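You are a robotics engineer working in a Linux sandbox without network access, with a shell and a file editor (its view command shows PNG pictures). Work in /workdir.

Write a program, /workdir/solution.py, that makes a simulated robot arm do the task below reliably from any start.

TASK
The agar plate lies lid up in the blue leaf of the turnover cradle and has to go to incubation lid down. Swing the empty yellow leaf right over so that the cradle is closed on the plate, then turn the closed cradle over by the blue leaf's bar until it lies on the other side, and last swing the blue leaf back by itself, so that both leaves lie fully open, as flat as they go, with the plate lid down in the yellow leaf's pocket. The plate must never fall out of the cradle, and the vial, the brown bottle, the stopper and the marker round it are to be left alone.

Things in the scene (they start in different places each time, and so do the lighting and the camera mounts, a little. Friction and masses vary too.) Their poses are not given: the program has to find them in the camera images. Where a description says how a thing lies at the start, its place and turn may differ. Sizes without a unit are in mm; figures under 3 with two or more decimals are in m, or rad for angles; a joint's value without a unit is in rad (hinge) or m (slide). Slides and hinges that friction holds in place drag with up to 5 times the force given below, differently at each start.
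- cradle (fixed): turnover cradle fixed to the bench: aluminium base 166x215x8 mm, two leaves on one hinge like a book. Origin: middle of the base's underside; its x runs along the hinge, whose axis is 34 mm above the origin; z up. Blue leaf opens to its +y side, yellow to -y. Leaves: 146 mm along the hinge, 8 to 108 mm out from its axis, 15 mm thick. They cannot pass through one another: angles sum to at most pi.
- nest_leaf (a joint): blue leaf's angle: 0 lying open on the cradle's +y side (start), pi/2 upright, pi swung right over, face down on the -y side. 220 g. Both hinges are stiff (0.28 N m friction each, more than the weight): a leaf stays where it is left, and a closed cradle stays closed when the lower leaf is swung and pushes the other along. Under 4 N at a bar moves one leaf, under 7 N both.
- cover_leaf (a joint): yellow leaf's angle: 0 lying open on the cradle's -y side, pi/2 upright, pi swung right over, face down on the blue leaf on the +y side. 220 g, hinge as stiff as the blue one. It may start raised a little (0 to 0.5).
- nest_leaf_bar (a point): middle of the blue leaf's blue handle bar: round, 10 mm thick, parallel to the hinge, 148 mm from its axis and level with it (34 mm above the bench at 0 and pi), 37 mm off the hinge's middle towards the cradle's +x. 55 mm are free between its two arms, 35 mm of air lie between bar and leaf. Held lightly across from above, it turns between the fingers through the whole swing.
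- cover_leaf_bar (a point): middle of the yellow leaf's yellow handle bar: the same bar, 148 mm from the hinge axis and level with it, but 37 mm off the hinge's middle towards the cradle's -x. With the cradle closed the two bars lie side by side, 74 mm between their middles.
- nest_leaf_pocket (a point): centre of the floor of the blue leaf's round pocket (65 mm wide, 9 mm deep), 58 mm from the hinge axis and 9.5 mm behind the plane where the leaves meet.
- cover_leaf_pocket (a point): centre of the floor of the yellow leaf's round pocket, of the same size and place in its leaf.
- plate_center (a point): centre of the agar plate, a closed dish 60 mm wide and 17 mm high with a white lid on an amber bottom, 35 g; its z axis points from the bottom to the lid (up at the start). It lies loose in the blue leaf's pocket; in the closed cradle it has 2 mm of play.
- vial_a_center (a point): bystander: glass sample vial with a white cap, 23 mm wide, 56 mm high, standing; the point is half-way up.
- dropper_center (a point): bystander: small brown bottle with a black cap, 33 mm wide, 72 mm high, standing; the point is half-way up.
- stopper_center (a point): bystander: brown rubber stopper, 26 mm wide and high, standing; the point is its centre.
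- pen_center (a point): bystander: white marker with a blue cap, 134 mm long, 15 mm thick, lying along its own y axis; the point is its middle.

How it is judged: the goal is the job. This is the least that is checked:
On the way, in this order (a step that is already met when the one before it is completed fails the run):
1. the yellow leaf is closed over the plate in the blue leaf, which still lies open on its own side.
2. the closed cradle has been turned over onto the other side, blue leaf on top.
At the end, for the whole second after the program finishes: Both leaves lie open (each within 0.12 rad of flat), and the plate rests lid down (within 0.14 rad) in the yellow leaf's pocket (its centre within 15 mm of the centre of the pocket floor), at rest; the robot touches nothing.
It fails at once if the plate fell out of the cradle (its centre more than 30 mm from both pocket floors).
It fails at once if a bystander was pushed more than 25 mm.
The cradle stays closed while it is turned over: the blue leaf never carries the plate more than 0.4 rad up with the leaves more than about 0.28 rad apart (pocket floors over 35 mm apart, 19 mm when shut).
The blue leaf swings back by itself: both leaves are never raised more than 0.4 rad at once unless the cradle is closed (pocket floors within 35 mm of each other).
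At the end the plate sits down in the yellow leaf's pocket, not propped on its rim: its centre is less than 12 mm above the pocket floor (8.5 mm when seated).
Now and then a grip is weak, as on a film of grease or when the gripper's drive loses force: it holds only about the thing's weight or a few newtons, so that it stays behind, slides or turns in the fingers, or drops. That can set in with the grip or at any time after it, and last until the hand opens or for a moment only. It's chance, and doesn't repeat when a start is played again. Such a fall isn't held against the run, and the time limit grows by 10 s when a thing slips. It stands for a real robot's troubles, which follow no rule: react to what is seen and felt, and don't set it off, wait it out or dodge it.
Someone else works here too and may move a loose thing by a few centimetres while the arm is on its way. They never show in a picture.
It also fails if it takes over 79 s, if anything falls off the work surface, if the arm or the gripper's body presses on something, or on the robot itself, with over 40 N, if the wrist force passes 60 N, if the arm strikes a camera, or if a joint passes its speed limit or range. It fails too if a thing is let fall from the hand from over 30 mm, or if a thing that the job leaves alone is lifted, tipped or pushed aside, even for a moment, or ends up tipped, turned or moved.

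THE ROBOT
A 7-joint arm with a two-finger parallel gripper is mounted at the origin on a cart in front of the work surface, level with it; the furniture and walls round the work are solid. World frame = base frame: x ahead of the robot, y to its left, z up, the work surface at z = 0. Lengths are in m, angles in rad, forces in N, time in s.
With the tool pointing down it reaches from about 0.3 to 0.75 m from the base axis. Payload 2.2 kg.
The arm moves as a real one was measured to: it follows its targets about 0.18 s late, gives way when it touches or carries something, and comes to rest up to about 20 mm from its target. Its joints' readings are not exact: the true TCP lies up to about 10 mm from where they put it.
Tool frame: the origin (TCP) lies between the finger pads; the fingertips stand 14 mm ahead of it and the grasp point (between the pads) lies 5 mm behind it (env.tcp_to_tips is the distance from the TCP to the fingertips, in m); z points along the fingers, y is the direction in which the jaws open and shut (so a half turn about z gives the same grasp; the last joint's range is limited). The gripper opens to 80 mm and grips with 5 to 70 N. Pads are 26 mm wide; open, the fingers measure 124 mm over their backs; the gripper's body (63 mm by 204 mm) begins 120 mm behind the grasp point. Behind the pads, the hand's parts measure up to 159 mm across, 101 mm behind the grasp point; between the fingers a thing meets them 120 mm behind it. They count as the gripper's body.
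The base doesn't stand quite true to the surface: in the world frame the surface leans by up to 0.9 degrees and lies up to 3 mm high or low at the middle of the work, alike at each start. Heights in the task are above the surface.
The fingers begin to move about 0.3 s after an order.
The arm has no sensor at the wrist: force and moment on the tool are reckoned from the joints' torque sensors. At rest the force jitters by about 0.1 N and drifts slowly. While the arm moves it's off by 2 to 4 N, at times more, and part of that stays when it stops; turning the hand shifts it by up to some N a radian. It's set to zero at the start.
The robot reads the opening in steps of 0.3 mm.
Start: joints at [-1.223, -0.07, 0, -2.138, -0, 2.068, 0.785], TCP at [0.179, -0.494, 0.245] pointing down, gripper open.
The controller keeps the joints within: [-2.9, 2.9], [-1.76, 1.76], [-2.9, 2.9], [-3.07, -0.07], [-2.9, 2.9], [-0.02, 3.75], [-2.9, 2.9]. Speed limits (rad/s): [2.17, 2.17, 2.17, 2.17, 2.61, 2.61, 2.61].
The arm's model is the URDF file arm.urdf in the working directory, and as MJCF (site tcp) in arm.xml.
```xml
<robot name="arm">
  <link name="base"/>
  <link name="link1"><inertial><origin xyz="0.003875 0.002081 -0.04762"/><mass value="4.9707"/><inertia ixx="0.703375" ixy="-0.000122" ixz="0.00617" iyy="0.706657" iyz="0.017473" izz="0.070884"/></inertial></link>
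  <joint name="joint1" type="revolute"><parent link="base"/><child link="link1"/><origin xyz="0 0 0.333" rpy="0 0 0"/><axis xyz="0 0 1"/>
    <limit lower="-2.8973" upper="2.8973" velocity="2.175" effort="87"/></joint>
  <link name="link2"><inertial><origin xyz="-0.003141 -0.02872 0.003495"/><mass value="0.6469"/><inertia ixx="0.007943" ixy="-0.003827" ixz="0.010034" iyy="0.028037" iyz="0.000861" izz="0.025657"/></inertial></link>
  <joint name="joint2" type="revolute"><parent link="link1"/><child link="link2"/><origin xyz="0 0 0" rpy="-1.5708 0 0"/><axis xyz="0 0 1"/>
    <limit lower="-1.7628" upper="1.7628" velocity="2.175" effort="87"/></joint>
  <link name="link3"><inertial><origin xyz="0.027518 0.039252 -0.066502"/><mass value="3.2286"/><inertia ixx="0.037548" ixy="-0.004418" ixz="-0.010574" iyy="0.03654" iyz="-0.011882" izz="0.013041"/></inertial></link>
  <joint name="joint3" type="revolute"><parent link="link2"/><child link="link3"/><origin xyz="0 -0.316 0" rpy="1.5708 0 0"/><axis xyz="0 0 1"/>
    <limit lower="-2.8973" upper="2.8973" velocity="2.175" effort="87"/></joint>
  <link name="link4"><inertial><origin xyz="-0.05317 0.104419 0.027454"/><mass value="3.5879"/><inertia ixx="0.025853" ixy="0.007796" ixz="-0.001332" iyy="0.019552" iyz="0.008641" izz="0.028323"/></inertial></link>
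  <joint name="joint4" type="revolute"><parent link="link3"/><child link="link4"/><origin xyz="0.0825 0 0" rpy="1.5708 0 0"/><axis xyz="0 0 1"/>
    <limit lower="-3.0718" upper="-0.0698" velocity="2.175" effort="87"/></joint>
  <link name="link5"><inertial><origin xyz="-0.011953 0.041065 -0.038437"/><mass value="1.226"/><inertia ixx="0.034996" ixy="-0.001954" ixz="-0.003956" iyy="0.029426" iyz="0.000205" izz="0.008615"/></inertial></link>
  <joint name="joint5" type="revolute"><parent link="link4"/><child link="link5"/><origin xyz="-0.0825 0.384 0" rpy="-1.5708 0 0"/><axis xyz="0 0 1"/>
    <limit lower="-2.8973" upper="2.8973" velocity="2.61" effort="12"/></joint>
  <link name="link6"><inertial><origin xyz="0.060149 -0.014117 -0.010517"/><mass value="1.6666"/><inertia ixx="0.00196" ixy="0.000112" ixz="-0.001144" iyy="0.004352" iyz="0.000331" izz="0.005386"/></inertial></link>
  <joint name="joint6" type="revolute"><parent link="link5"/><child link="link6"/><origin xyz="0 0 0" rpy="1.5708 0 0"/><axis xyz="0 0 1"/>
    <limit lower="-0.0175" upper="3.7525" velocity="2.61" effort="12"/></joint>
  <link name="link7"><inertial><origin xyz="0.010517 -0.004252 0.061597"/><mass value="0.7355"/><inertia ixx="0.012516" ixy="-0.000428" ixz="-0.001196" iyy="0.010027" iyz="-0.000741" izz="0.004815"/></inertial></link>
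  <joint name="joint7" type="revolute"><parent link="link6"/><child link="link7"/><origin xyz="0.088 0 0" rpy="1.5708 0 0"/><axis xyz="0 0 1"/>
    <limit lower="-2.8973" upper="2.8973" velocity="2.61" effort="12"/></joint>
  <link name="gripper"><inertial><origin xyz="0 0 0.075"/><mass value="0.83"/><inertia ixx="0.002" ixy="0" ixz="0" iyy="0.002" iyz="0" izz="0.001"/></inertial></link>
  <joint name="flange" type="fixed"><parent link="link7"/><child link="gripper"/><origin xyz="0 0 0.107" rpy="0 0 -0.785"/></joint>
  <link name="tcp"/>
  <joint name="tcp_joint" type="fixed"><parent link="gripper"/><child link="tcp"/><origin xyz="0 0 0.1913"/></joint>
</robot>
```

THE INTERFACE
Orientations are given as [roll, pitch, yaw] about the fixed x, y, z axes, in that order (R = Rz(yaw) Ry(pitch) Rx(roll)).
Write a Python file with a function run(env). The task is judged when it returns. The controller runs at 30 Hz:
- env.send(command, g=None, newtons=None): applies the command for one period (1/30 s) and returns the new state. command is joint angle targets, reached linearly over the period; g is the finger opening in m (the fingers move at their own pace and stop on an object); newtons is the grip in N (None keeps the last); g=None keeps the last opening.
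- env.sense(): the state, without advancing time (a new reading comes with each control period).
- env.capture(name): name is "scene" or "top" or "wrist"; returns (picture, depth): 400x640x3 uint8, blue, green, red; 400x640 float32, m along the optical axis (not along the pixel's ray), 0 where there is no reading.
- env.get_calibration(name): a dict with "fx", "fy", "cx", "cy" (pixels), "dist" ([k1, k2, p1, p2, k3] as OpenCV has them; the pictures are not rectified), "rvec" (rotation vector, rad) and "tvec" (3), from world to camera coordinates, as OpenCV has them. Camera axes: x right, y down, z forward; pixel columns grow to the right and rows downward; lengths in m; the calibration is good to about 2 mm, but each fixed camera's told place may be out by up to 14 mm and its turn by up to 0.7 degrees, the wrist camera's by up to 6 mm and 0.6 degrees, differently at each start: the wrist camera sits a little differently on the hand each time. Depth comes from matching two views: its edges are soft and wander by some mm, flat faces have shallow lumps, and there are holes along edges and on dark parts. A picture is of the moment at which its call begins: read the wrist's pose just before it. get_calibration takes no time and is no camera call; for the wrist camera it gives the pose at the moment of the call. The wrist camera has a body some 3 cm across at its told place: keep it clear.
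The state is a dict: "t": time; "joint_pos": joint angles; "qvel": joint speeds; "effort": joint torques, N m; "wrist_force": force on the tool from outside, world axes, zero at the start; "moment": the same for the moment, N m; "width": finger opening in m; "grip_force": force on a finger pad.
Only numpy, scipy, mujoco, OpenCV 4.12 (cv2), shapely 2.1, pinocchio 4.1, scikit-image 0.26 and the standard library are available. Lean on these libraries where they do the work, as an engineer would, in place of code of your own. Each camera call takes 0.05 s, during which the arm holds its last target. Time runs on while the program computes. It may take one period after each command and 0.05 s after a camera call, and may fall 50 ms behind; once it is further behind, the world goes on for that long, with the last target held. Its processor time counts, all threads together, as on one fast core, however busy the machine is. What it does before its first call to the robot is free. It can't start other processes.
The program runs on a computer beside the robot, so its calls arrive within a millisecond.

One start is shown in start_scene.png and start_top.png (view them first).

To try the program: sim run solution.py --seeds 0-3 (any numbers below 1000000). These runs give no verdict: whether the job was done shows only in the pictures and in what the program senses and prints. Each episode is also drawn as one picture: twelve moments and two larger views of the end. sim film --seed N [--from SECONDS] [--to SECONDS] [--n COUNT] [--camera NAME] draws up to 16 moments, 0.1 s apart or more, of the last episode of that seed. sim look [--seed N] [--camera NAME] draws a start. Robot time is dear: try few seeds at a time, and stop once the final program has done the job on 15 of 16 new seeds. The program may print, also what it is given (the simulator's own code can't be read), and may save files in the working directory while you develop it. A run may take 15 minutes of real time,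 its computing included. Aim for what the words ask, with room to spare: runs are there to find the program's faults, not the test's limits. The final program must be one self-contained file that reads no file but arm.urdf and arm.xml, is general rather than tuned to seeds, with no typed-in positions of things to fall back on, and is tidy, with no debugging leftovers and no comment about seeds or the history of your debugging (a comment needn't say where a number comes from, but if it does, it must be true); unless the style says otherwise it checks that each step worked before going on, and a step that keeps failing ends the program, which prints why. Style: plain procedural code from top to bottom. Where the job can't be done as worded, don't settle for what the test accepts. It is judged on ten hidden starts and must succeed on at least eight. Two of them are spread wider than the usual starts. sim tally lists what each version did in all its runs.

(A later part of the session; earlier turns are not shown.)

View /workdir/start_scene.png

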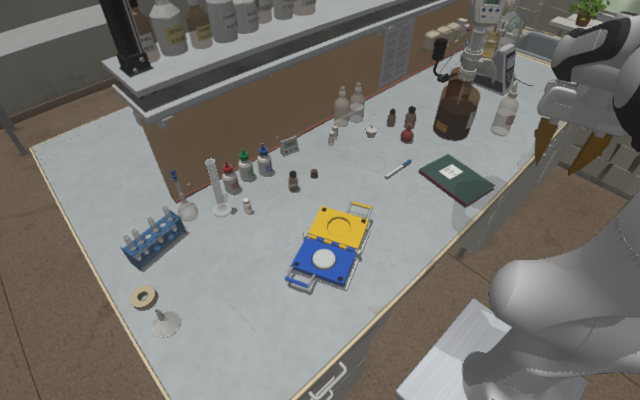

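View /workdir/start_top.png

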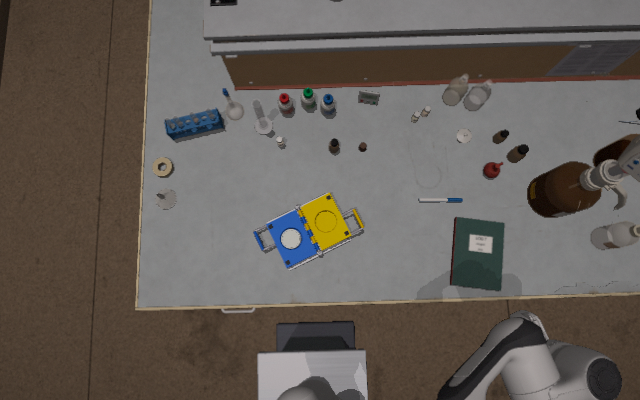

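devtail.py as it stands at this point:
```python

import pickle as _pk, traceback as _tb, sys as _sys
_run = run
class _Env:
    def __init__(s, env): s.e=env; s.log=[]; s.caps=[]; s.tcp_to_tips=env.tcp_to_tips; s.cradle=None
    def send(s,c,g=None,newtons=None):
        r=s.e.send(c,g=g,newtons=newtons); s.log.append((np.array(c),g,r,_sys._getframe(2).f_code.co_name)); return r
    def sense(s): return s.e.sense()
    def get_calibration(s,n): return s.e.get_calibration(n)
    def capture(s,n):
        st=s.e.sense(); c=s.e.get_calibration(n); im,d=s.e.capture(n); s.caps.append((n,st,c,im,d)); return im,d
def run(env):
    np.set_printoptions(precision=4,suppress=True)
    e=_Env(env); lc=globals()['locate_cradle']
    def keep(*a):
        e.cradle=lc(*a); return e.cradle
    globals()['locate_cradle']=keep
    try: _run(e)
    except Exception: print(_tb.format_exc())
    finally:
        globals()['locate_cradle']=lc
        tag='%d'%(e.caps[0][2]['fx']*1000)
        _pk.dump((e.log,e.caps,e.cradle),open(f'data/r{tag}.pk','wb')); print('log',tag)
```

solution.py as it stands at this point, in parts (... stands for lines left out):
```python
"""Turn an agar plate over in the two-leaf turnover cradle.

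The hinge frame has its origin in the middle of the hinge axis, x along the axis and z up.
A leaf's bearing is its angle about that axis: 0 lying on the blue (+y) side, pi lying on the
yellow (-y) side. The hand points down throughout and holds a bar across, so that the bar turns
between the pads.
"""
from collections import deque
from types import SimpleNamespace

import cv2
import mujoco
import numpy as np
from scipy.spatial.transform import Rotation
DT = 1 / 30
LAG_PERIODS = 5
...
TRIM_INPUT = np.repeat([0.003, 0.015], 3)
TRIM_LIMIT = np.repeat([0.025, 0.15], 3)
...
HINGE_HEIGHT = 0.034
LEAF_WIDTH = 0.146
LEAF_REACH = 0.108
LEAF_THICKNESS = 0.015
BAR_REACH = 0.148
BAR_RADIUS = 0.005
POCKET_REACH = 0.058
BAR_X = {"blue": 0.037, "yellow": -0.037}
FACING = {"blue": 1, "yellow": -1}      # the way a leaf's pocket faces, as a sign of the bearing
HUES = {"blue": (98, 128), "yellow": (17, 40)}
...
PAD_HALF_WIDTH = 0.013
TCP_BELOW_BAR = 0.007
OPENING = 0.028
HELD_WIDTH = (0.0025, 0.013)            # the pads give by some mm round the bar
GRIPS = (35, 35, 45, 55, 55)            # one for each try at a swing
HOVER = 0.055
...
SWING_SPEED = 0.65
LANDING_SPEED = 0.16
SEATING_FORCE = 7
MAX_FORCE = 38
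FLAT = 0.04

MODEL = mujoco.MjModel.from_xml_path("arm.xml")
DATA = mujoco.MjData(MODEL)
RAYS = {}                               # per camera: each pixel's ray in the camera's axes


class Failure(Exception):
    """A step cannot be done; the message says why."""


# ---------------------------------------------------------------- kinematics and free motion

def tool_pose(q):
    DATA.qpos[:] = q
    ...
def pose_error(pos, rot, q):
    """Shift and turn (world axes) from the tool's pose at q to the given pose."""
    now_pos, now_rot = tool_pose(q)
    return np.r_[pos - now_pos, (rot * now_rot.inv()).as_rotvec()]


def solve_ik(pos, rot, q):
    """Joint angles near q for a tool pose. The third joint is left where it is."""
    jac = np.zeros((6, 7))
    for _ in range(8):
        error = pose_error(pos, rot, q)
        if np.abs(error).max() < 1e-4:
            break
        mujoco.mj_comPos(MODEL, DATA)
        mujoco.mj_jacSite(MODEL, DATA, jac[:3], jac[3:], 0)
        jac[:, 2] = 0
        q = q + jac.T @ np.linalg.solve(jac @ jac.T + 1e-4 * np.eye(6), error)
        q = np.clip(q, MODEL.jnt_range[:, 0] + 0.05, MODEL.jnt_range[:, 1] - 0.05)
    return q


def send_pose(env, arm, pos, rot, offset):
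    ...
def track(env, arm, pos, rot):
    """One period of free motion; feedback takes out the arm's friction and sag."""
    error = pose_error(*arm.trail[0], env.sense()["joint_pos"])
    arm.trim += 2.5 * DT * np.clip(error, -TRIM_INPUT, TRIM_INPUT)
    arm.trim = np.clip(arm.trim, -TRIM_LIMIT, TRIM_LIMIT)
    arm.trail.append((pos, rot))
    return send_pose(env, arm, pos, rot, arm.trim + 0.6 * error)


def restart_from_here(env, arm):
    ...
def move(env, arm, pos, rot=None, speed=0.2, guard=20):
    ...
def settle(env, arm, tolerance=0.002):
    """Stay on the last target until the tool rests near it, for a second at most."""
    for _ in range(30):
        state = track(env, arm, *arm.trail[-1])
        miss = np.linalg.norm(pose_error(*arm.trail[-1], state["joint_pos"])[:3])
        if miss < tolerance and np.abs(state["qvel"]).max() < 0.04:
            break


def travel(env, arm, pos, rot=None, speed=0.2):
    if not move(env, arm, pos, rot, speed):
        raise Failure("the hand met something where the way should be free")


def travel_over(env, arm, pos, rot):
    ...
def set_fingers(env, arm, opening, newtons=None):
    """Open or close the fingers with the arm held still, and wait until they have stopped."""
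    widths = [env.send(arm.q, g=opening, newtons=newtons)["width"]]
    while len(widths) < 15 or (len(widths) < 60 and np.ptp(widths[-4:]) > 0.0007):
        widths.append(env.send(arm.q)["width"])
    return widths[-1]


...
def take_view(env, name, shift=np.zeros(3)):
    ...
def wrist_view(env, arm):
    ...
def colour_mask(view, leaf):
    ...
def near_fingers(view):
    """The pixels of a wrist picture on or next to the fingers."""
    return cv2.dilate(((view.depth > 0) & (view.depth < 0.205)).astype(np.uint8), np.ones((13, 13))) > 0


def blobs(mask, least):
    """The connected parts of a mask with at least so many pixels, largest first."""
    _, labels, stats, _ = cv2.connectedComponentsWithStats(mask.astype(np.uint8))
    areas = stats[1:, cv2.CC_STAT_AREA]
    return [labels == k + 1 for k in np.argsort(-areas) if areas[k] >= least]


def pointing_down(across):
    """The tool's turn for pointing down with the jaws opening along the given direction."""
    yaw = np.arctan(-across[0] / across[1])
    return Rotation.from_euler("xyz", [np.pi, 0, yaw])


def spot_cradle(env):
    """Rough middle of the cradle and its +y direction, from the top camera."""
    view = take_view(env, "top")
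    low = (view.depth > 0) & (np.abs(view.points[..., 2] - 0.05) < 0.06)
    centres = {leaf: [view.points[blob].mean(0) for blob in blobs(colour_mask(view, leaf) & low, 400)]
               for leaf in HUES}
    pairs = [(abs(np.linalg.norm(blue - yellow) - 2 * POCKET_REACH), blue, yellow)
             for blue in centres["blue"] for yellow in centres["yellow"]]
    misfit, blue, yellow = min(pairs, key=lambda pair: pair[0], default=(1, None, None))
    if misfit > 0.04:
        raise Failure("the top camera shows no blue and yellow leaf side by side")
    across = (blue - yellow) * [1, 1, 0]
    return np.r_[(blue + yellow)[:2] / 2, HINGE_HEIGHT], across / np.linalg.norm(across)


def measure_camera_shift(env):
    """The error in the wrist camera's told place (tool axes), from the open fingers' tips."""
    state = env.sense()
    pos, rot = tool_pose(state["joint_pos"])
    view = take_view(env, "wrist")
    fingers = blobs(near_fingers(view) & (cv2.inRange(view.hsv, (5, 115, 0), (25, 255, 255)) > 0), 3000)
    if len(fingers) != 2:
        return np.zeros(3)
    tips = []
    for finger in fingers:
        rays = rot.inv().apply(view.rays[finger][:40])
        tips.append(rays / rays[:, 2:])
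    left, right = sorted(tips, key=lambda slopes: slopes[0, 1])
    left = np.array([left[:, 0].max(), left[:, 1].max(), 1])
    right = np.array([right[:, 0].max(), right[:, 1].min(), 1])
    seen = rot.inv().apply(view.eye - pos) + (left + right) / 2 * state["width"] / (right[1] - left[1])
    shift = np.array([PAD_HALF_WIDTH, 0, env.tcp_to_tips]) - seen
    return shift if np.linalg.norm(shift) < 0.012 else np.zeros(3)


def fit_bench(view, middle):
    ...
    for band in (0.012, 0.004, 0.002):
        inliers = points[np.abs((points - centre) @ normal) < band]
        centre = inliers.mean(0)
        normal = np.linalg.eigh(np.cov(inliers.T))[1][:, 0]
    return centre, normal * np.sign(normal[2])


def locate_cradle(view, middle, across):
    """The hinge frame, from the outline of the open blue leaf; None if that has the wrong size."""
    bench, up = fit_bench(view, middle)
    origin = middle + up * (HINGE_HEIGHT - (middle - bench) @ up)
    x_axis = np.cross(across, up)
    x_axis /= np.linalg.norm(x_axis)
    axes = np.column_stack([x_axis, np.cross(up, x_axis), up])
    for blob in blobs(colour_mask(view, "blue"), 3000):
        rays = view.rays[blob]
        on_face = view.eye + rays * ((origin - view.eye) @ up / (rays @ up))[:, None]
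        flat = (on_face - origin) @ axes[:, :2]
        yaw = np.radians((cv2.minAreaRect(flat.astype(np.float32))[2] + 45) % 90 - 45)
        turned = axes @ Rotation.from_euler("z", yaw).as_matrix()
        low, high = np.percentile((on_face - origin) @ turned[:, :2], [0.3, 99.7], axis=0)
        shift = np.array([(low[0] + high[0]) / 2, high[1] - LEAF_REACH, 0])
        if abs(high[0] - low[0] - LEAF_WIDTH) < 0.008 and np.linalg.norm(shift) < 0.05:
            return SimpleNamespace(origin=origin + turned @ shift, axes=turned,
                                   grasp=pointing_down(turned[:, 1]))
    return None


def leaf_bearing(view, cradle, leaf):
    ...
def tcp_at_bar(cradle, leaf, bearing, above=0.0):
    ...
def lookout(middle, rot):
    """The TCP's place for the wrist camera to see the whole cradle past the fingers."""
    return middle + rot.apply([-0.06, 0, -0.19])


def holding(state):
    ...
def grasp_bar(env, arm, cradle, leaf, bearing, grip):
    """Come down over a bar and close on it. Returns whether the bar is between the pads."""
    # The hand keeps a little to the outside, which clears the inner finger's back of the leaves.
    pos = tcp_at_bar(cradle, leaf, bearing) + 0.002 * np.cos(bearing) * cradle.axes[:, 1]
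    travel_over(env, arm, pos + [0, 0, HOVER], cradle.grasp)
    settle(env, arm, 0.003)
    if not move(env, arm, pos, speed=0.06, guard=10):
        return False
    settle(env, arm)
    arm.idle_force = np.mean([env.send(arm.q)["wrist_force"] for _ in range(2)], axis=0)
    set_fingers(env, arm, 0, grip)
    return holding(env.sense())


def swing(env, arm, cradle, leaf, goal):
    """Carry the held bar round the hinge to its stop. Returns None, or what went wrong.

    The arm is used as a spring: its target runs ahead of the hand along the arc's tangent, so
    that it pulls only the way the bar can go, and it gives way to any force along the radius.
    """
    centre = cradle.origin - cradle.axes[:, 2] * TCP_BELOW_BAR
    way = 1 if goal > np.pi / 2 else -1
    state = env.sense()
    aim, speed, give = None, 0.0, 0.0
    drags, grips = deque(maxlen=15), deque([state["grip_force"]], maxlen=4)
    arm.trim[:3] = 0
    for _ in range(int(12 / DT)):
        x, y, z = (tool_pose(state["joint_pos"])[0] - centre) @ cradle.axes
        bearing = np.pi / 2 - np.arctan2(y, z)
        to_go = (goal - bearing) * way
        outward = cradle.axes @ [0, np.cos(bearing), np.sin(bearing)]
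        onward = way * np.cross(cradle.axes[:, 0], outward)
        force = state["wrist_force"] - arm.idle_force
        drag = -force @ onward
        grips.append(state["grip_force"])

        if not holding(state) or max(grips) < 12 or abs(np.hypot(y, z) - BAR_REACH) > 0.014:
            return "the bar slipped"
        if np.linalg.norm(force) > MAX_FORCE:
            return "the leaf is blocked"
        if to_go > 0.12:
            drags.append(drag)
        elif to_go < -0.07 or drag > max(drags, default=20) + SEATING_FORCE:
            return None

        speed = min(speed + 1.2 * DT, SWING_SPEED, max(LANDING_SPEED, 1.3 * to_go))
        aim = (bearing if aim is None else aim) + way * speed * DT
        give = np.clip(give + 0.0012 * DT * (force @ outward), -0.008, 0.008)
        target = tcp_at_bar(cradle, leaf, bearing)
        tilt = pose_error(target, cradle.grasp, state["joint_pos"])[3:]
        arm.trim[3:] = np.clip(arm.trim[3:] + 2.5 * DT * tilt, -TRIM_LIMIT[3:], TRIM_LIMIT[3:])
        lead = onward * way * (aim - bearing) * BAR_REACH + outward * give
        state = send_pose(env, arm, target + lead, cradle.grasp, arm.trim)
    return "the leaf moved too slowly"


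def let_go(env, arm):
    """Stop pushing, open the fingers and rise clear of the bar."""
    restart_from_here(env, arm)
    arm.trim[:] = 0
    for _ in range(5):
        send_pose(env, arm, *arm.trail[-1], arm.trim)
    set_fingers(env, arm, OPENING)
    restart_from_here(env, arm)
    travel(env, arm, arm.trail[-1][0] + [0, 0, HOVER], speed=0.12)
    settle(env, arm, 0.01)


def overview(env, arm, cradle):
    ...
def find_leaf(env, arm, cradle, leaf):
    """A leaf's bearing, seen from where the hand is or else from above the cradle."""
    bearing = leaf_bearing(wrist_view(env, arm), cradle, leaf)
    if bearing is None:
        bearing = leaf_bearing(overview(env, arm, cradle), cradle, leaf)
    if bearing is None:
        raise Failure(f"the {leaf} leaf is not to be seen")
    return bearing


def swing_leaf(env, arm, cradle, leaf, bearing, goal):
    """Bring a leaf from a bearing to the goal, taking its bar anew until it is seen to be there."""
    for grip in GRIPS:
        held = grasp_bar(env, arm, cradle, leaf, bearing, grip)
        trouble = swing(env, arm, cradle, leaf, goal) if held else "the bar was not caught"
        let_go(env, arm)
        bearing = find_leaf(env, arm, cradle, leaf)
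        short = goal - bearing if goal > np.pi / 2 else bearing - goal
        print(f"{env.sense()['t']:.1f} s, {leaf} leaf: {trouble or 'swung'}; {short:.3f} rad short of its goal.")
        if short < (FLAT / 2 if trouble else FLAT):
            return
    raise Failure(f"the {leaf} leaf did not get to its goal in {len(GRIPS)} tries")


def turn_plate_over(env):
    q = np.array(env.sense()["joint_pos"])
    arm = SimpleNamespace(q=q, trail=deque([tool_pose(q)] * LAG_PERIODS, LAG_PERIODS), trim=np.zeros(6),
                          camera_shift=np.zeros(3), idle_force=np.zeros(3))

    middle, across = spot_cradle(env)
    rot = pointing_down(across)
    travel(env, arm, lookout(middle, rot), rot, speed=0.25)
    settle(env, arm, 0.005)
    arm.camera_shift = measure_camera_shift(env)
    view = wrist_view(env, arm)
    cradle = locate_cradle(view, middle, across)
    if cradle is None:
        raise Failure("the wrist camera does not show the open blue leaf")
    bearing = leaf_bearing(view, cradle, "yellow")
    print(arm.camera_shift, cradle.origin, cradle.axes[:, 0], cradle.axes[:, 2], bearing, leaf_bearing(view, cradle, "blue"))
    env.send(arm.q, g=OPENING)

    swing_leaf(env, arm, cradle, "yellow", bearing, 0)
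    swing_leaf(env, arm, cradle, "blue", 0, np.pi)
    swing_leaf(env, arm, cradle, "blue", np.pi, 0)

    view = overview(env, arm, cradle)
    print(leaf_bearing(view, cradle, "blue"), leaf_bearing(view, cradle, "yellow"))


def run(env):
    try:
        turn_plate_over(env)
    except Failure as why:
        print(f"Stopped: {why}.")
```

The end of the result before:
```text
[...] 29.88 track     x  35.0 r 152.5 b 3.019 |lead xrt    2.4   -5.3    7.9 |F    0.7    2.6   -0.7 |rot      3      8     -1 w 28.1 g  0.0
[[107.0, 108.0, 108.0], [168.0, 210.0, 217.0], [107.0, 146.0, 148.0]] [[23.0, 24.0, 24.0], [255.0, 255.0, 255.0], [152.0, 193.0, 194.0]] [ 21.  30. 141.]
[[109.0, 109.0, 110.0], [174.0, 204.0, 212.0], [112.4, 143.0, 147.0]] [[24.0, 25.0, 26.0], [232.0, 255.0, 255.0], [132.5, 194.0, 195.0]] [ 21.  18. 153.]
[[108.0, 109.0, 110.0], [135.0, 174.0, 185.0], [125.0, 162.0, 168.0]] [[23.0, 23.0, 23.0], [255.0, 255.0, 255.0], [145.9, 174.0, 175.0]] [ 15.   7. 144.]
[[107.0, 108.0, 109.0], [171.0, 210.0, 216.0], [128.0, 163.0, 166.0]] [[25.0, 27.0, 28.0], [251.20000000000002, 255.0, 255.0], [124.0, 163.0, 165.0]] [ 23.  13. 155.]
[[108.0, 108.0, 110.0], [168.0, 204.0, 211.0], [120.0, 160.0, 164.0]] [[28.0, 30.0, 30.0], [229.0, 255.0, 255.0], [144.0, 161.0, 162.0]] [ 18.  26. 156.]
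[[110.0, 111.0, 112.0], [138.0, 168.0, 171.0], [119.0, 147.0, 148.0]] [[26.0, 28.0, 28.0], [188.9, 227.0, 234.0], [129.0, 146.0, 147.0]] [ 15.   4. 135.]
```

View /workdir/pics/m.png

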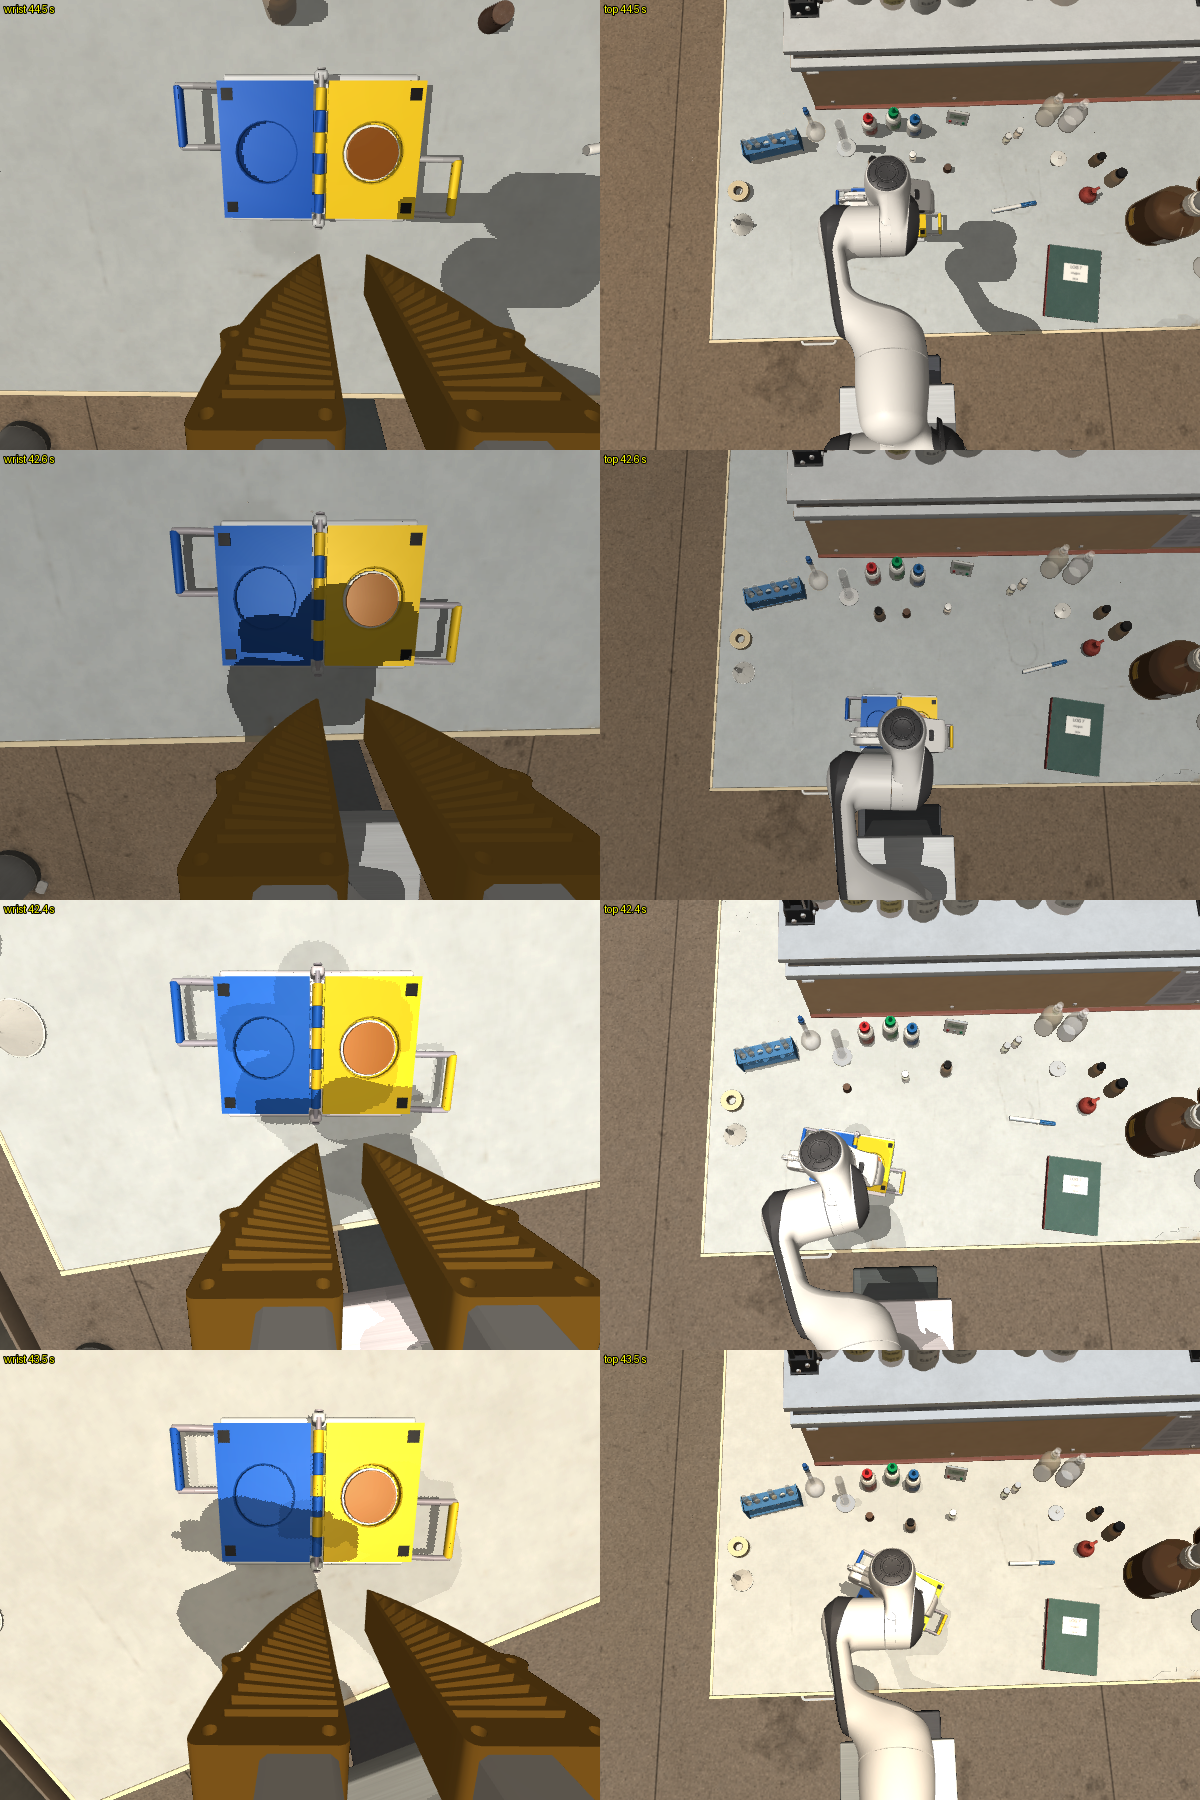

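```bash
cd /workdir; cat > solution.py <<'E'
"""Turn an agar plate over in the two-leaf turnover cradle.

The hinge frame has its origin in the middle of the hinge axis, x along the axis and z up.
A leaf's bearing is its angle about that axis: 0 lying on the blue (+y) side, pi lying on the
yellow (-y) side. The hand points down throughout and holds a bar across, so that the bar turns
between the pads. After each swing the wrist camera checks where the leaf is; if it is short of
its goal, the bar is taken again where it stands.
"""
from collections import deque
from types import SimpleNamespace

import cv2
import mujoco
import numpy as np
from scipy.spatial.transform import Rotation

DT = 1 / 30
LAG_PERIODS = 5

# Feedback trim on the tool's place (m) and turn (rad): the largest error it heeds, and its limit.
TRIM_INPUT = np.repeat([0.003, 0.015], 3)
TRIM_LIMIT = np.repeat([0.025, 0.15], 3)

# Cradle (m).
HINGE_HEIGHT = 0.034
LEAF_WIDTH = 0.146
LEAF_REACH = 0.108
LEAF_THICKNESS = 0.015
BAR_REACH = 0.148
BAR_RADIUS = 0.005
POCKET_REACH = 0.058
PLATE_TOP = 0.0075                      # of a seated plate, above the leaf's face
BAR_X = {"blue": 0.037, "yellow": -0.037}
FACING = {"blue": 1, "yellow": -1}      # +1 if the leaf's pocket faces towards greater bearings
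HUES = {"blue": (98, 128), "yellow": (18, 40)}

# Hand (m, N).
PAD_HALF_WIDTH = 0.013
TCP_BELOW_BAR = 0.007
HOVER = 0.055
OPENING = 0.028
HELD_WIDTH = (0.0025, 0.013)            # the pads give by some mm round the bar
GRIPS = (35, 35, 45, 55, 55)            # one for each try at a swing
WEAK_GRIP = 12

# Swing (rad, rad/s, N).
FLAT = 0.04
LANDING_ANGLE = 0.12
SWING_SPEED = 0.65
LANDING_SPEED = 0.16
MOST_DRAG = 20
SEATING_FORCE = 7
BLOCKED_FORCE = 38

MODEL = mujoco.MjModel.from_xml_path("arm.xml")
DATA = mujoco.MjData(MODEL)
RAYS = {}                               # per camera: each pixel's ray in the camera's axes


class Failure(Exception):
    """A step cannot be done; the message says why."""


# ---------------------------------------------------------------- kinematics and free motion

def tool_pose(q):
    DATA.qpos[:] = q
    mujoco.mj_kinematics(MODEL, DATA)
    return DATA.site_xpos[0].copy(), Rotation.from_matrix(DATA.site_xmat[0].reshape(3, 3))


def pose_error(pos, rot, q):
    """Shift and turn (world axes) from the tool's pose at q to the given pose."""
    now_pos, now_rot = tool_pose(q)
    return np.r_[pos - now_pos, (rot * now_rot.inv()).as_rotvec()]


def solve_ik(pos, rot, q):
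    """Joint angles near q for a tool pose. The third joint is left where it is."""
    jac = np.zeros((6, 7))
    for _ in range(8):
        error = pose_error(pos, rot, q)
        if np.abs(error).max() < 1e-4:
            break
        mujoco.mj_comPos(MODEL, DATA)
        mujoco.mj_jacSite(MODEL, DATA, jac[:3], jac[3:], 0)
        jac[:, 2] = 0
        q = q + jac.T @ np.linalg.solve(jac @ jac.T + 1e-4 * np.eye(6), error)
        q = np.clip(q, MODEL.jnt_range[:, 0] + 0.05, MODEL.jnt_range[:, 1] - 0.05)
    return q


def pointing_down(across):
    """The tool's turn for pointing down with the jaws opening along the given direction."""
    return Rotation.from_euler("xyz", [np.pi, 0, np.arctan(-across[0] / across[1])])


def start_arm(env):
    """What is kept about the arm: last command, latest target poses, and learnt corrections."""
    q = np.array(env.sense()["joint_pos"])
    return SimpleNamespace(q=q, trail=deque([tool_pose(q)] * LAG_PERIODS, LAG_PERIODS),
                           trim=np.zeros(6), camera_shift=np.zeros(3), idle_force=np.zeros(3))


def send_pose(env, arm, pos, rot, offset):
    """Command a tool pose, shifted and turned by offset, for one period at a safe joint speed."""
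    step = solve_ik(pos + offset[:3], Rotation.from_rotvec(offset[3:]) * rot, arm.q) - arm.q
    arm.q = arm.q + step / max(1, np.abs(step).max() / (1.5 * DT))
    return env.send(arm.q)


def track(env, arm, pos, rot):
    """One period of free motion; feedback takes out the arm's friction and sag."""
    error = pose_error(*arm.trail[0], env.sense()["joint_pos"])
    arm.trim += 2.5 * DT * np.clip(error, -TRIM_INPUT, TRIM_INPUT)
    arm.trim = np.clip(arm.trim, -TRIM_LIMIT, TRIM_LIMIT)
    arm.trail.append((pos, rot))
    return send_pose(env, arm, pos, rot, arm.trim + 0.6 * error)


def relax(env, arm, periods):
    """Make the tool's present place its target, so that the arm stops pushing."""
    pos, rot = tool_pose(env.sense()["joint_pos"])[0], arm.trail[-1][1]
    arm.trail.extend([(pos, rot)] * LAG_PERIODS)
    arm.trim[:] = 0
    for _ in range(periods):
        send_pose(env, arm, pos, rot, arm.trim)


def move(env, arm, pos, rot, speed, guard):
    """Move in a straight line. Stops and returns False if the force changes by more than guard."""
    start_pos, start_rot = arm.trail[-1]
    turn = (rot * start_rot.inv()).as_rotvec()
    seconds = max(0.4 + np.linalg.norm(pos - start_pos) / speed, np.linalg.norm(turn) / 0.7)
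    start_force = env.sense()["wrist_force"]
    for s in np.linspace(0, 1, int(seconds / DT) + 1)[1:]:
        s = s * s * (3 - 2 * s)
        state = track(env, arm, start_pos + s * (pos - start_pos),
                      Rotation.from_rotvec(s * turn) * start_rot)
        if np.linalg.norm(state["wrist_force"] - start_force) > guard:
            relax(env, arm, 3)
            return False
    return True


def settle(env, arm, tolerance):
    """Stay on the last target until the tool rests near it, for a second at most."""
    for _ in range(30):
        state = track(env, arm, *arm.trail[-1])
        miss = np.linalg.norm(pose_error(*arm.trail[-1], state["joint_pos"])[:3])
        if miss < tolerance and np.abs(state["qvel"]).max() < 0.04:
            break


def travel(env, arm, pos, rot, speed=0.2, tolerance=0.01):
    """Go to a pose through free space, rising first if it is above the hand, and come to rest."""
    here = arm.trail[-1][0]
    stops = [pos]
    if pos[2] > here[2] + 0.01 and np.linalg.norm((pos - here)[:2]) > 0.005:
        stops.insert(0, np.r_[here[:2], pos[2]])
    for stop in stops:
        if not move(env, arm, stop, rot, speed, guard=25):
            raise Failure("the hand met something where the way should be free")
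    settle(env, arm, tolerance)


def set_fingers(env, arm, opening, newtons=None):
    """Open or close the fingers with the arm held still, and wait until they have stopped."""
    widths = [env.send(arm.q, g=opening, newtons=newtons)["width"]]
    while len(widths) < 15 or (len(widths) < 60 and np.ptp(widths[-4:]) > 0.0007):
        widths.append(env.send(arm.q)["width"])


# ---------------------------------------------------------------- seeing

def take_view(env, name, shift=(0, 0, 0)):
    """A picture with each pixel's ray and point in the world; shift corrects the camera's place."""
    cal = env.get_calibration(name)
    picture, depth = env.capture(name)
    if name not in RAYS:
        matrix = np.array([[cal["fx"], 0, cal["cx"]], [0, cal["fy"], cal["cy"]], [0, 0, 1]])
        pixels = np.indices(depth.shape, np.float32)[::-1].reshape(2, -1).T
        flat = cv2.undistortPoints(pixels[:, None], matrix, np.asarray(cal["dist"]))
        RAYS[name] = np.dstack([flat.reshape(*depth.shape, 2), np.ones_like(depth)])
    to_world = cv2.Rodrigues(np.asarray(cal["rvec"], float))[0].T
    eye = shift - to_world @ cal["tvec"]
    rays = cv2.transform(RAYS[name], to_world)
    return SimpleNamespace(hsv=cv2.cvtColor(picture, cv2.COLOR_BGR2HSV), depth=depth, eye=eye,
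                           rays=rays, points=eye.astype(np.float32) + rays * depth[..., None])


def wrist_view(env, arm):
    return take_view(env, "wrist", tool_pose(env.sense()["joint_pos"])[1].apply(arm.camera_shift))


def colour_mask(view, leaf):
    low, high = HUES[leaf]
    return cv2.inRange(view.hsv, (low, 100, 25), (high, 255, 255)) > 0


def near_fingers(view):
    """The pixels of a wrist picture on or next to the fingers."""
    close = (view.depth > 0) & (view.depth < 0.205)
    return cv2.dilate(close.astype(np.uint8), np.ones((13, 13))) > 0


def blobs(mask, least):
    """The connected parts of a mask with at least so many pixels, largest first."""
    _, labels, stats, _ = cv2.connectedComponentsWithStats(mask.astype(np.uint8))
    areas = stats[1:, cv2.CC_STAT_AREA]
    return [labels == k + 1 for k in np.argsort(-areas) if areas[k] >= least]


def spot_cradle(view):
    """Rough middle of the cradle and its +y direction in the top view, or None."""
    low = (view.depth > 0) & (np.abs(view.points[..., 2] - 0.05) < 0.06)
    centres = {}
    for leaf in HUES:
        solid = cv2.morphologyEx(colour_mask(view, leaf).astype(np.uint8), cv2.MORPH_OPEN, np.ones((3, 3)))
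        centres[leaf] = [view.points[blob].mean(0) for blob in blobs((solid > 0) & low, 400)]
    pairs = [(abs(np.linalg.norm(blue - yellow) - 2 * POCKET_REACH), blue, yellow)
             for blue in centres["blue"] for yellow in centres["yellow"]]
    misfit, blue, yellow = min(pairs, key=lambda pair: pair[0], default=(np.inf, None, None))
    if misfit > 0.04:
        return None
    across = (blue - yellow) * [1, 1, 0]
    return np.r_[(blue + yellow)[:2] / 2, HINGE_HEIGHT], across / np.linalg.norm(across)


def measure_camera_shift(env):
    """The error in the wrist camera's told place (tool axes), from the open fingers' tips.

    The tips' front corners give two rays, and the finger opening gives the distance along them.
    """
    state = env.sense()
    pos, rot = tool_pose(state["joint_pos"])
    view = take_view(env, "wrist")
    fingers = blobs(near_fingers(view) & (cv2.inRange(view.hsv, (5, 135, 0), (25, 255, 255)) > 0), 3000)
    if len(fingers) == 2:
        topmost = [rot.inv().apply(view.rays[finger][:40]) for finger in fingers]
        left, right = sorted((rays / rays[:, 2:] for rays in topmost), key=lambda slopes: slopes[0, 1])
        left = np.array([left[:, 0].max(), left[:, 1].max(), 1])
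        right = np.array([right[:, 0].max(), right[:, 1].min(), 1])
        distance = state["width"] / (right[1] - left[1])
        seen = rot.inv().apply(view.eye - pos) + (left + right) / 2 * distance
        shift = np.array([PAD_HALF_WIDTH, 0, env.tcp_to_tips]) - seen
        if np.linalg.norm(shift) < 0.012:
            return shift
    print("The fingertips are not clear to see; the wrist camera is taken as told.")
    return np.zeros(3)


def level_with_hinge(view, point):
    """The point brought to the hinge's height above the bench in this view, and the bench's normal."""
    points = view.points[::5, ::5][view.depth[::5, ::5] > 0].astype(float)
    points = points[(np.linalg.norm((points - point)[:, :2], axis=1) < 0.3) & (np.abs(points[:, 2]) < 0.025)]
    centre, up = np.array([0, 0, np.median(points[:, 2])]), np.array([0, 0, 1.0])
    for band in (0.012, 0.004, 0.002):
        inliers = points[np.abs((points - centre) @ up) < band]
        centre = inliers.mean(0)
        up = np.linalg.eigh(np.cov(inliers.T))[1][:, 0]
    up = up * np.sign(up[2])
    return point + up * (HINGE_HEIGHT - (point - centre) @ up), up


def locate_cradle(view, middle, across):
    """The hinge frame, from the outline of the open blue leaf; None if no blue part fits it."""
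    origin, up = level_with_hinge(view, middle)
    along = np.cross(across, up)
    along /= np.linalg.norm(along)
    rough = np.column_stack([along, np.cross(up, along), up])
    for blob in blobs(colour_mask(view, "blue"), 3000):
        rays = view.rays[blob]
        face = view.eye - origin + rays * ((origin - view.eye) @ up / (rays @ up))[:, None]
        degrees = cv2.minAreaRect((face @ rough[:, :2]).astype(np.float32))[2]
        axes = rough @ Rotation.from_euler("z", (degrees + 45) % 90 - 45, degrees=True).as_matrix()
        low, high = np.percentile(face @ axes[:, :2], [0.3, 99.7], axis=0)
        shift = np.array([(low[0] + high[0]) / 2, high[1] - LEAF_REACH, 0])
        if abs(high[0] - low[0] - LEAF_WIDTH) < 0.008 and np.linalg.norm(shift) < 0.05:
            return SimpleNamespace(origin=origin + axes @ shift, axes=axes, grasp=pointing_down(axes[:, 1]))
    return None


def leaf_bearing(view, cradle, leaf):
    """The bearing at which a leaf and its bar best fit the points of their colour; None if unseen."""
    origin = level_with_hinge(view, cradle.origin)[0]
    mask = colour_mask(view, leaf) & (view.depth > 0) & ~near_fingers(view)
    points = (view.points[mask] - origin) @ cradle.axes
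    radius = np.hypot(points[:, 1], points[:, 2])
    points = points[(np.abs(points[:, 0]) < LEAF_WIDTH / 2) & (radius > 0.04) & (radius < BAR_REACH + 0.01)]
    points = points[::len(points) // 500 + 1]
    eye = (view.eye - origin) @ cradle.axes

    # For each bearing: how far out along the leaf, and how far in front of its face, the points lie.
    bearings = np.arange(-0.1, np.pi + 0.1, 0.008)
    cos, sin = np.cos(bearings)[:, None], np.sin(bearings)[:, None]
    out = points[:, 1] * cos + points[:, 2] * sin
    front = (points[:, 2] * cos - points[:, 1] * sin) * FACING[leaf]
    eye_front = (eye[2] * cos - eye[1] * sin) * FACING[leaf]
    seen_side = np.where(eye_front > -LEAF_THICKNESS / 2, 0, -LEAF_THICKNESS)
    to_side = np.hypot(front - seen_side, out - np.clip(out, 0, LEAF_REACH))
    to_edge = np.hypot(front - np.clip(front, -LEAF_THICKNESS, 0), out - LEAF_REACH)
    to_bar = np.abs(np.hypot(front, out - BAR_REACH) - BAR_RADIUS)
    fit = np.exp(-0.5 * (np.minimum.reduce([to_side, to_edge, to_bar]) / 0.003) ** 2).sum(1)
    return bearings[fit.argmax()] if fit.max() > 40 else None


def check_plate(view, cradle):
    """Make sure that the plate sits in the yellow leaf's pocket with its amber bottom up."""
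    points = (view.points - level_with_hinge(view, cradle.origin)[0]) @ cradle.axes
    pocket = (view.depth > 0) & (np.hypot(points[..., 0], points[..., 1] + POCKET_REACH) < 0.02)
    amber = cv2.inRange(view.hsv, (3, 70, 25), (19, 255, 255)) > 0
    if not pocket.any() or amber[pocket].mean() < 0.6:
        raise Failure("the plate's amber bottom is not to be seen in the yellow leaf's pocket")
    proud = np.median(points[pocket, 2]) - PLATE_TOP
    if abs(proud) > 0.003:
        raise Failure(f"the plate lies {1000 * proud:.0f} mm off its seat in the pocket")


# ---------------------------------------------------------------- finding the cradle and its leaves

def lookout(middle, rot):
    """The TCP's place for the wrist camera to see the whole cradle past the fingers."""
    return middle + rot.apply([-0.06, 0, -0.19])


def find_cradle(env, arm):
    """Spot the cradle from the top camera, then measure it from above with the wrist camera."""
    for _ in range(3):
        spotted = spot_cradle(take_view(env, "top"))
        if spotted is not None:
            break
    else:
        raise Failure("the top camera shows no blue and yellow leaf side by side")
    middle, across = spotted
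    rot = pointing_down(across)
    for nudge in (0, -0.02, 0.02):
        travel(env, arm, lookout(middle, rot) + rot.apply([nudge, 0, 0]), rot, speed=0.25, tolerance=0.005)
        arm.camera_shift = measure_camera_shift(env)
        cradle = locate_cradle(wrist_view(env, arm), middle, across)
        if cradle is not None:
            return cradle
    raise Failure("the wrist camera does not show the open blue leaf")


def find_leaf(env, arm, cradle, leaf):
    """A leaf's bearing, seen from where the hand is or else from above the cradle's middle."""
    bearing = leaf_bearing(wrist_view(env, arm), cradle, leaf)
    if bearing is None:
        travel(env, arm, lookout(cradle.origin, cradle.grasp), cradle.grasp)
        bearing = leaf_bearing(wrist_view(env, arm), cradle, leaf)
    if bearing is None:
        raise Failure(f"the {leaf} leaf is not to be seen")
    return bearing


# ---------------------------------------------------------------- working the leaves

def tcp_at_bar(cradle, leaf, bearing):
    local = [BAR_X[leaf], BAR_REACH * np.cos(bearing), BAR_REACH * np.sin(bearing) - TCP_BELOW_BAR]
    return cradle.origin + cradle.axes @ local


def felt_bar(state, cradle):
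    """Bearing of the bar in the hand, and how far it lies outside its circle round the hinge."""
    _, y, z = (tool_pose(state["joint_pos"])[0] - cradle.origin) @ cradle.axes + [0, 0, TCP_BELOW_BAR]
    return np.pi / 2 - np.arctan2(y, z), np.hypot(y, z) - BAR_REACH


def holding(state):
    return HELD_WIDTH[0] < state["width"] < HELD_WIDTH[1]


def grasp_bar(env, arm, cradle, leaf, bearing, grip):
    """Come down over a bar and close on it. Returns whether the bar is between the pads."""
    # The hand keeps a little to the outside, which clears the inner finger's back of the leaves.
    pos = tcp_at_bar(cradle, leaf, bearing) + 0.002 * np.cos(bearing) * cradle.axes[:, 1]
    travel(env, arm, pos + [0, 0, HOVER], cradle.grasp, tolerance=0.003)
    if not move(env, arm, pos, cradle.grasp, speed=0.06, guard=10):
        return False
    settle(env, arm, 0.002)
    arm.idle_force = np.mean([env.send(arm.q)["wrist_force"] for _ in range(2)], axis=0)
    set_fingers(env, arm, 0, grip)
    return holding(env.sense())


def swing(env, arm, cradle, leaf, goal):
    """Carry the held bar round the hinge to its stop. Returns None, or what went wrong.

    The arm is used as a spring: its target runs ahead of the hand along the arc's tangent, so
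    that it pulls only the way the bar can go, and it gives way to any force along the radius.
    """
    way = np.sign(goal - np.pi / 2)
    state = env.sense()
    aim, speed, give = felt_bar(state, cradle)[0], 0.0, 0.0
    drags, grips = deque(maxlen=15), deque(maxlen=4)
    arm.trim[:3] = 0
    for _ in range(int(12 / DT)):
        bearing, stray = felt_bar(state, cradle)
        to_go = way * (goal - bearing)
        outward = cradle.axes @ [0, np.cos(bearing), np.sin(bearing)]
        onward = way * np.cross(cradle.axes[:, 0], outward)
        force = state["wrist_force"] - arm.idle_force
        drag = -force @ onward
        grips.append(state["grip_force"])

        if not holding(state) or abs(stray) > 0.014:
            return "the bar slipped"
        if max(grips) < WEAK_GRIP:
            return "the grip went weak"
        if np.linalg.norm(force) > BLOCKED_FORCE:
            return "the leaf is blocked"
        if to_go > LANDING_ANGLE:
            drags.append(drag)
        elif to_go < -0.07 or drag > max(drags, default=MOST_DRAG) + SEATING_FORCE:
            return None

        speed = min(speed + 1.2 * DT, SWING_SPEED, max(LANDING_SPEED, 1.3 * to_go))
        aim += way * speed * DT
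        give = np.clip(give + 0.0012 * DT * (force @ outward), -0.008, 0.008)
        target = tcp_at_bar(cradle, leaf, bearing)
        tilt = pose_error(target, cradle.grasp, state["joint_pos"])[3:]
        arm.trim[3:] = np.clip(arm.trim[3:] + 2.5 * DT * tilt, -TRIM_LIMIT[3:], TRIM_LIMIT[3:])
        lead = way * (aim - bearing) * BAR_REACH * onward + give * outward
        state = send_pose(env, arm, target + lead, cradle.grasp, arm.trim)
    return "the leaf moved too slowly"


def let_go(env, arm, cradle):
    """Stop pushing, open the fingers and rise clear of the bar."""
    relax(env, arm, 5)
    set_fingers(env, arm, OPENING)
    relax(env, arm, 1)
    travel(env, arm, arm.trail[-1][0] + [0, 0, HOVER], cradle.grasp, speed=0.12)


def swing_leaf(env, arm, cradle, leaf, bearing, goal):
    """Bring a leaf from a bearing to the goal, taking its bar anew until it is seen to be there."""
    way = np.sign(goal - np.pi / 2)
    for grip in GRIPS:
        held = grasp_bar(env, arm, cradle, leaf, bearing, grip)
        trouble = swing(env, arm, cradle, leaf, goal) if held else "the bar was not caught"
        stray = felt_bar(env.sense(), cradle)[1]
        let_go(env, arm, cradle)
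        before, bearing = bearing, find_leaf(env, arm, cradle, leaf)
        short = way * (goal - bearing)
        print(f"{env.sense()['t']:.1f} s, {leaf} leaf: {trouble or 'swung'}; {short:.3f} rad short of its goal.")
        goes_no_further = short < 2 * FLAT and abs(bearing - before) < FLAT / 2
        if trouble is None and (short < FLAT or goes_no_further):
            # Where the hand felt the bar is the best guide to the next grasp on this side.
            cradle.origin = cradle.origin - way * stray * cradle.axes[:, 1]
            return
    raise Failure(f"the {leaf} leaf did not get to its goal in {len(GRIPS)} tries")


def turn_plate_over(env):
    arm = start_arm(env)
    cradle = find_cradle(env, arm)
    bearing = find_leaf(env, arm, cradle, "yellow")
    set_fingers(env, arm, OPENING)

    # Close the cradle, turn it over, and swing the blue leaf back by itself.
    swing_leaf(env, arm, cradle, "yellow", bearing, 0)
    swing_leaf(env, arm, cradle, "blue", 0, np.pi)
    swing_leaf(env, arm, cradle, "blue", np.pi, 0)

    # The yellow leaf was hidden when it was laid down: see that it is flat, and the plate seated.
    travel(env, arm, lookout(cradle.origin, cradle.grasp), cradle.grasp)
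    bearing = find_leaf(env, arm, cradle, "yellow")
    if np.pi - bearing > FLAT:
        swing_leaf(env, arm, cradle, "yellow", bearing, np.pi)
        travel(env, arm, lookout(cradle.origin, cradle.grasp), cradle.grasp)
    check_plate(wrist_view(env, arm), cradle)
    print("Done: both leaves lie open, and the plate lies lid down in the yellow leaf's pocket.")


def run(env):
    try:
        turn_plate_over(env)
    except Failure as why:
        print(f"Stopped: {why}.")
E
cat > devtail.py <<'E'

import pickle as _pk, traceback as _tb, sys as _sys
_run = run
class _Env:
    def __init__(s, env): s.e=env; s.log=[]; s.caps=[]; s.tcp_to_tips=env.tcp_to_tips; s.cradle=None; s.faults=list(FAULTS); s.on=None; s.last=None; s.leaf=None
    def fake(s,r):
        if s.on in('loose','thin'): r=dict(r); r['grip_force']=35.
        if s.on=='loose': r['width']=.0066
        return r
    def send(s,c,g=None,newtons=None):
        f=_sys._getframe(2); who=f.f_code.co_name
        if g is not None and g>.02: s.on=None
        if who=='swing' and s.faults and s.on is None:
            leaf,goal,togo,kind=s.faults[0]; L=f.f_locals
            if L['leaf']==leaf and abs(L['goal']-goal)<.1 and L['to_go']<togo:
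                s.faults.pop(0); s.on=kind; print('  inject',kind,'at bearing %.2f t %.1f'%(L['bearing'],s.e.sense()['t']))
                if kind=='loose': g=.0115
                else: newtons=5
        r=s.e.send(c,g=g,newtons=newtons); s.log.append((np.array(c),g,r,who)); return s.fake(r)
    def sense(s): return s.fake(s.e.sense())
    def get_calibration(s,n): return s.e.get_calibration(n)
    def capture(s,n):
        st=s.e.sense(); c=s.e.get_calibration(n); im,d=s.e.capture(n); s.caps.append((n,st,c,im,d)); return im,d
def run(env):
    np.set_printoptions(precision=4,suppress=True)
    e=_Env(env); G=globals(); lc=G['locate_cradle']; gb=G['grasp_bar']; ms=G['measure_camera_shift']
    def keep(*a):
        c=lc(*a); e.cradle=c and SimpleNamespace(**vars(c)); print('  cradle',c.origin,c.axes[:,0]); return c
    def g2(env,arm,cr,leaf,b,grip):
        r=gb(env,arm,cr,leaf,b,grip); fb=felt_bar(env.sense(),cr); print('  grasp',r,'planned %.3f felt %.3f stray %.1f'%(b,fb[0],fb[1]*1e3)); return r
    def m2(env):
        r=ms(env); print('  shift',r); return r
    G.update(locate_cradle=keep,grasp_bar=g2,measure_camera_shift=m2)
    try: _run(e)
    except Exception: print(_tb.format_exc())
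    finally:
        G.update(locate_cradle=lc,grasp_bar=gb,measure_camera_shift=ms)
        tag='%d'%(abs(e.caps[0][2]['tvec'][0])*1e6%1e4)
        _pk.dump((e.log,e.caps,e.cradle),open(f'data/r{tag}.pk','wb')); print('log',tag)
E
cat > dev.sh <<'E'
(cat solution.py; echo "FAULTS=${2:-[]}"; cat devtail.py) > dev.py; sim run dev.py --seeds $1
E
sh dev.sh 1 "[('yellow',0,1.7,'weak'),('blue',3.14,2.6,'thin'),('blue',3.14,0.8,'loose')]"
sh dev.sh 6 "[('yellow',0,0.5,'loose'),('blue',3.14,2.1,'weak'),('blue',3.14,1.5,'weak'),('blue',0,1.2,'weak')]"
```

```text
seed 1: ran (62.8 s)
  peaks (forces smoothed over 0.04 s; joint_speed as a share of its limit): {'wrist_N': 22.76, 'joint_speed': 0.35}
  printed:
      shift [0.0033 0.0034 0.0031]
      cradle [ 0.5699 -0.0241  0.0348] [0.9422 0.3349 0.0094]
      grasp True planned 2.868 felt 2.877 stray -1.7
      inject weak at bearing 1.69 t 11.1
    13.2 s, yellow leaf: the grip went weak; 1.532 rad short of its goal.
      grasp True planned 1.532 felt 1.522 stray -1.5
    21.7 s, yellow leaf: swung; 0.012 rad short of its goal.
      grasp True planned 0.000 felt -0.003 stray -0.8
      inject thin at bearing 0.54 t 27.8
    29.9 s, blue leaf: the bar slipped; 2.618 rad short of its goal.
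      grasp True planned 0.524 felt 0.516 stray -2.1
      inject loose at bearing 2.35 t 36.5
    39.1 s, blue leaf: the bar slipped; 0.506 rad short of its goal.
      grasp True planned 2.636 felt 2.650 stray 0.1
    47.5 s, blue leaf: swung; 0.010 rad short of its goal.
      grasp True planned 3.142 felt 3.154 stray 0.3
    58.9 s, blue leaf: swung; 0.004 rad short of its goal.
    Done: both leaves lie open, and the plate lies lid down in the yellow leaf's pocket.
    log 4427
seed 1 drawn, picture: /workdir/pics/film_8_1.png
1 run
seed 6: ran (70.77 s)
  peaks (forces smoothed over 0.04 s; joint_speed as a share of its limit): {'wrist_N': 18.42, 'joint_speed': 0.35}
  printed:
      shift [ 0.0013 -0.0023  0.006 ]
      cradle [ 0.5248 -0.049   0.0363] [0.988  0.1541 0.0117]
      grasp True planned 2.804 felt 2.812 stray -1.8
      inject loose at bearing 0.50 t 12.3
    18.3 s, yellow leaf: swung; 0.300 rad short of its goal.
      grasp True planned 0.300 felt 0.282 stray 3.7
    26.4 s, yellow leaf: swung; 0.012 rad short of its goal.
      grasp True planned 0.000 felt 0.001 stray -0.3
      inject weak at bearing 1.04 t 33.4
    35.4 s, blue leaf: the bar slipped; 2.122 rad short of its goal.
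      grasp True planned 1.020 felt 1.021 stray -1.9
      inject weak at bearing 1.64 t 40.0
    42.0 s, blue leaf: the bar slipped; 1.490 rad short of its goal.
      grasp True planned 1.652 felt 1.638 stray -1.6
    50.6 s, blue leaf: swung; 0.002 rad short of its goal.
      grasp True planned 3.142 felt 3.153 stray 0.1
      inject weak at bearing 1.20 t 57.1
    59.1 s, blue leaf: the grip went weak; 1.004 rad short of its goal.
      grasp True planned 1.004 felt 0.998 stray -1.8
    66.8 s, blue leaf: swung; 0.004 rad short of its goal.
    Done: both leaves lie open, and the plate lies lid down in the yellow leaf's pocket.
    log 8369
seed 6 drawn, picture: /workdir/pics/film_9_6.png
1 run
```

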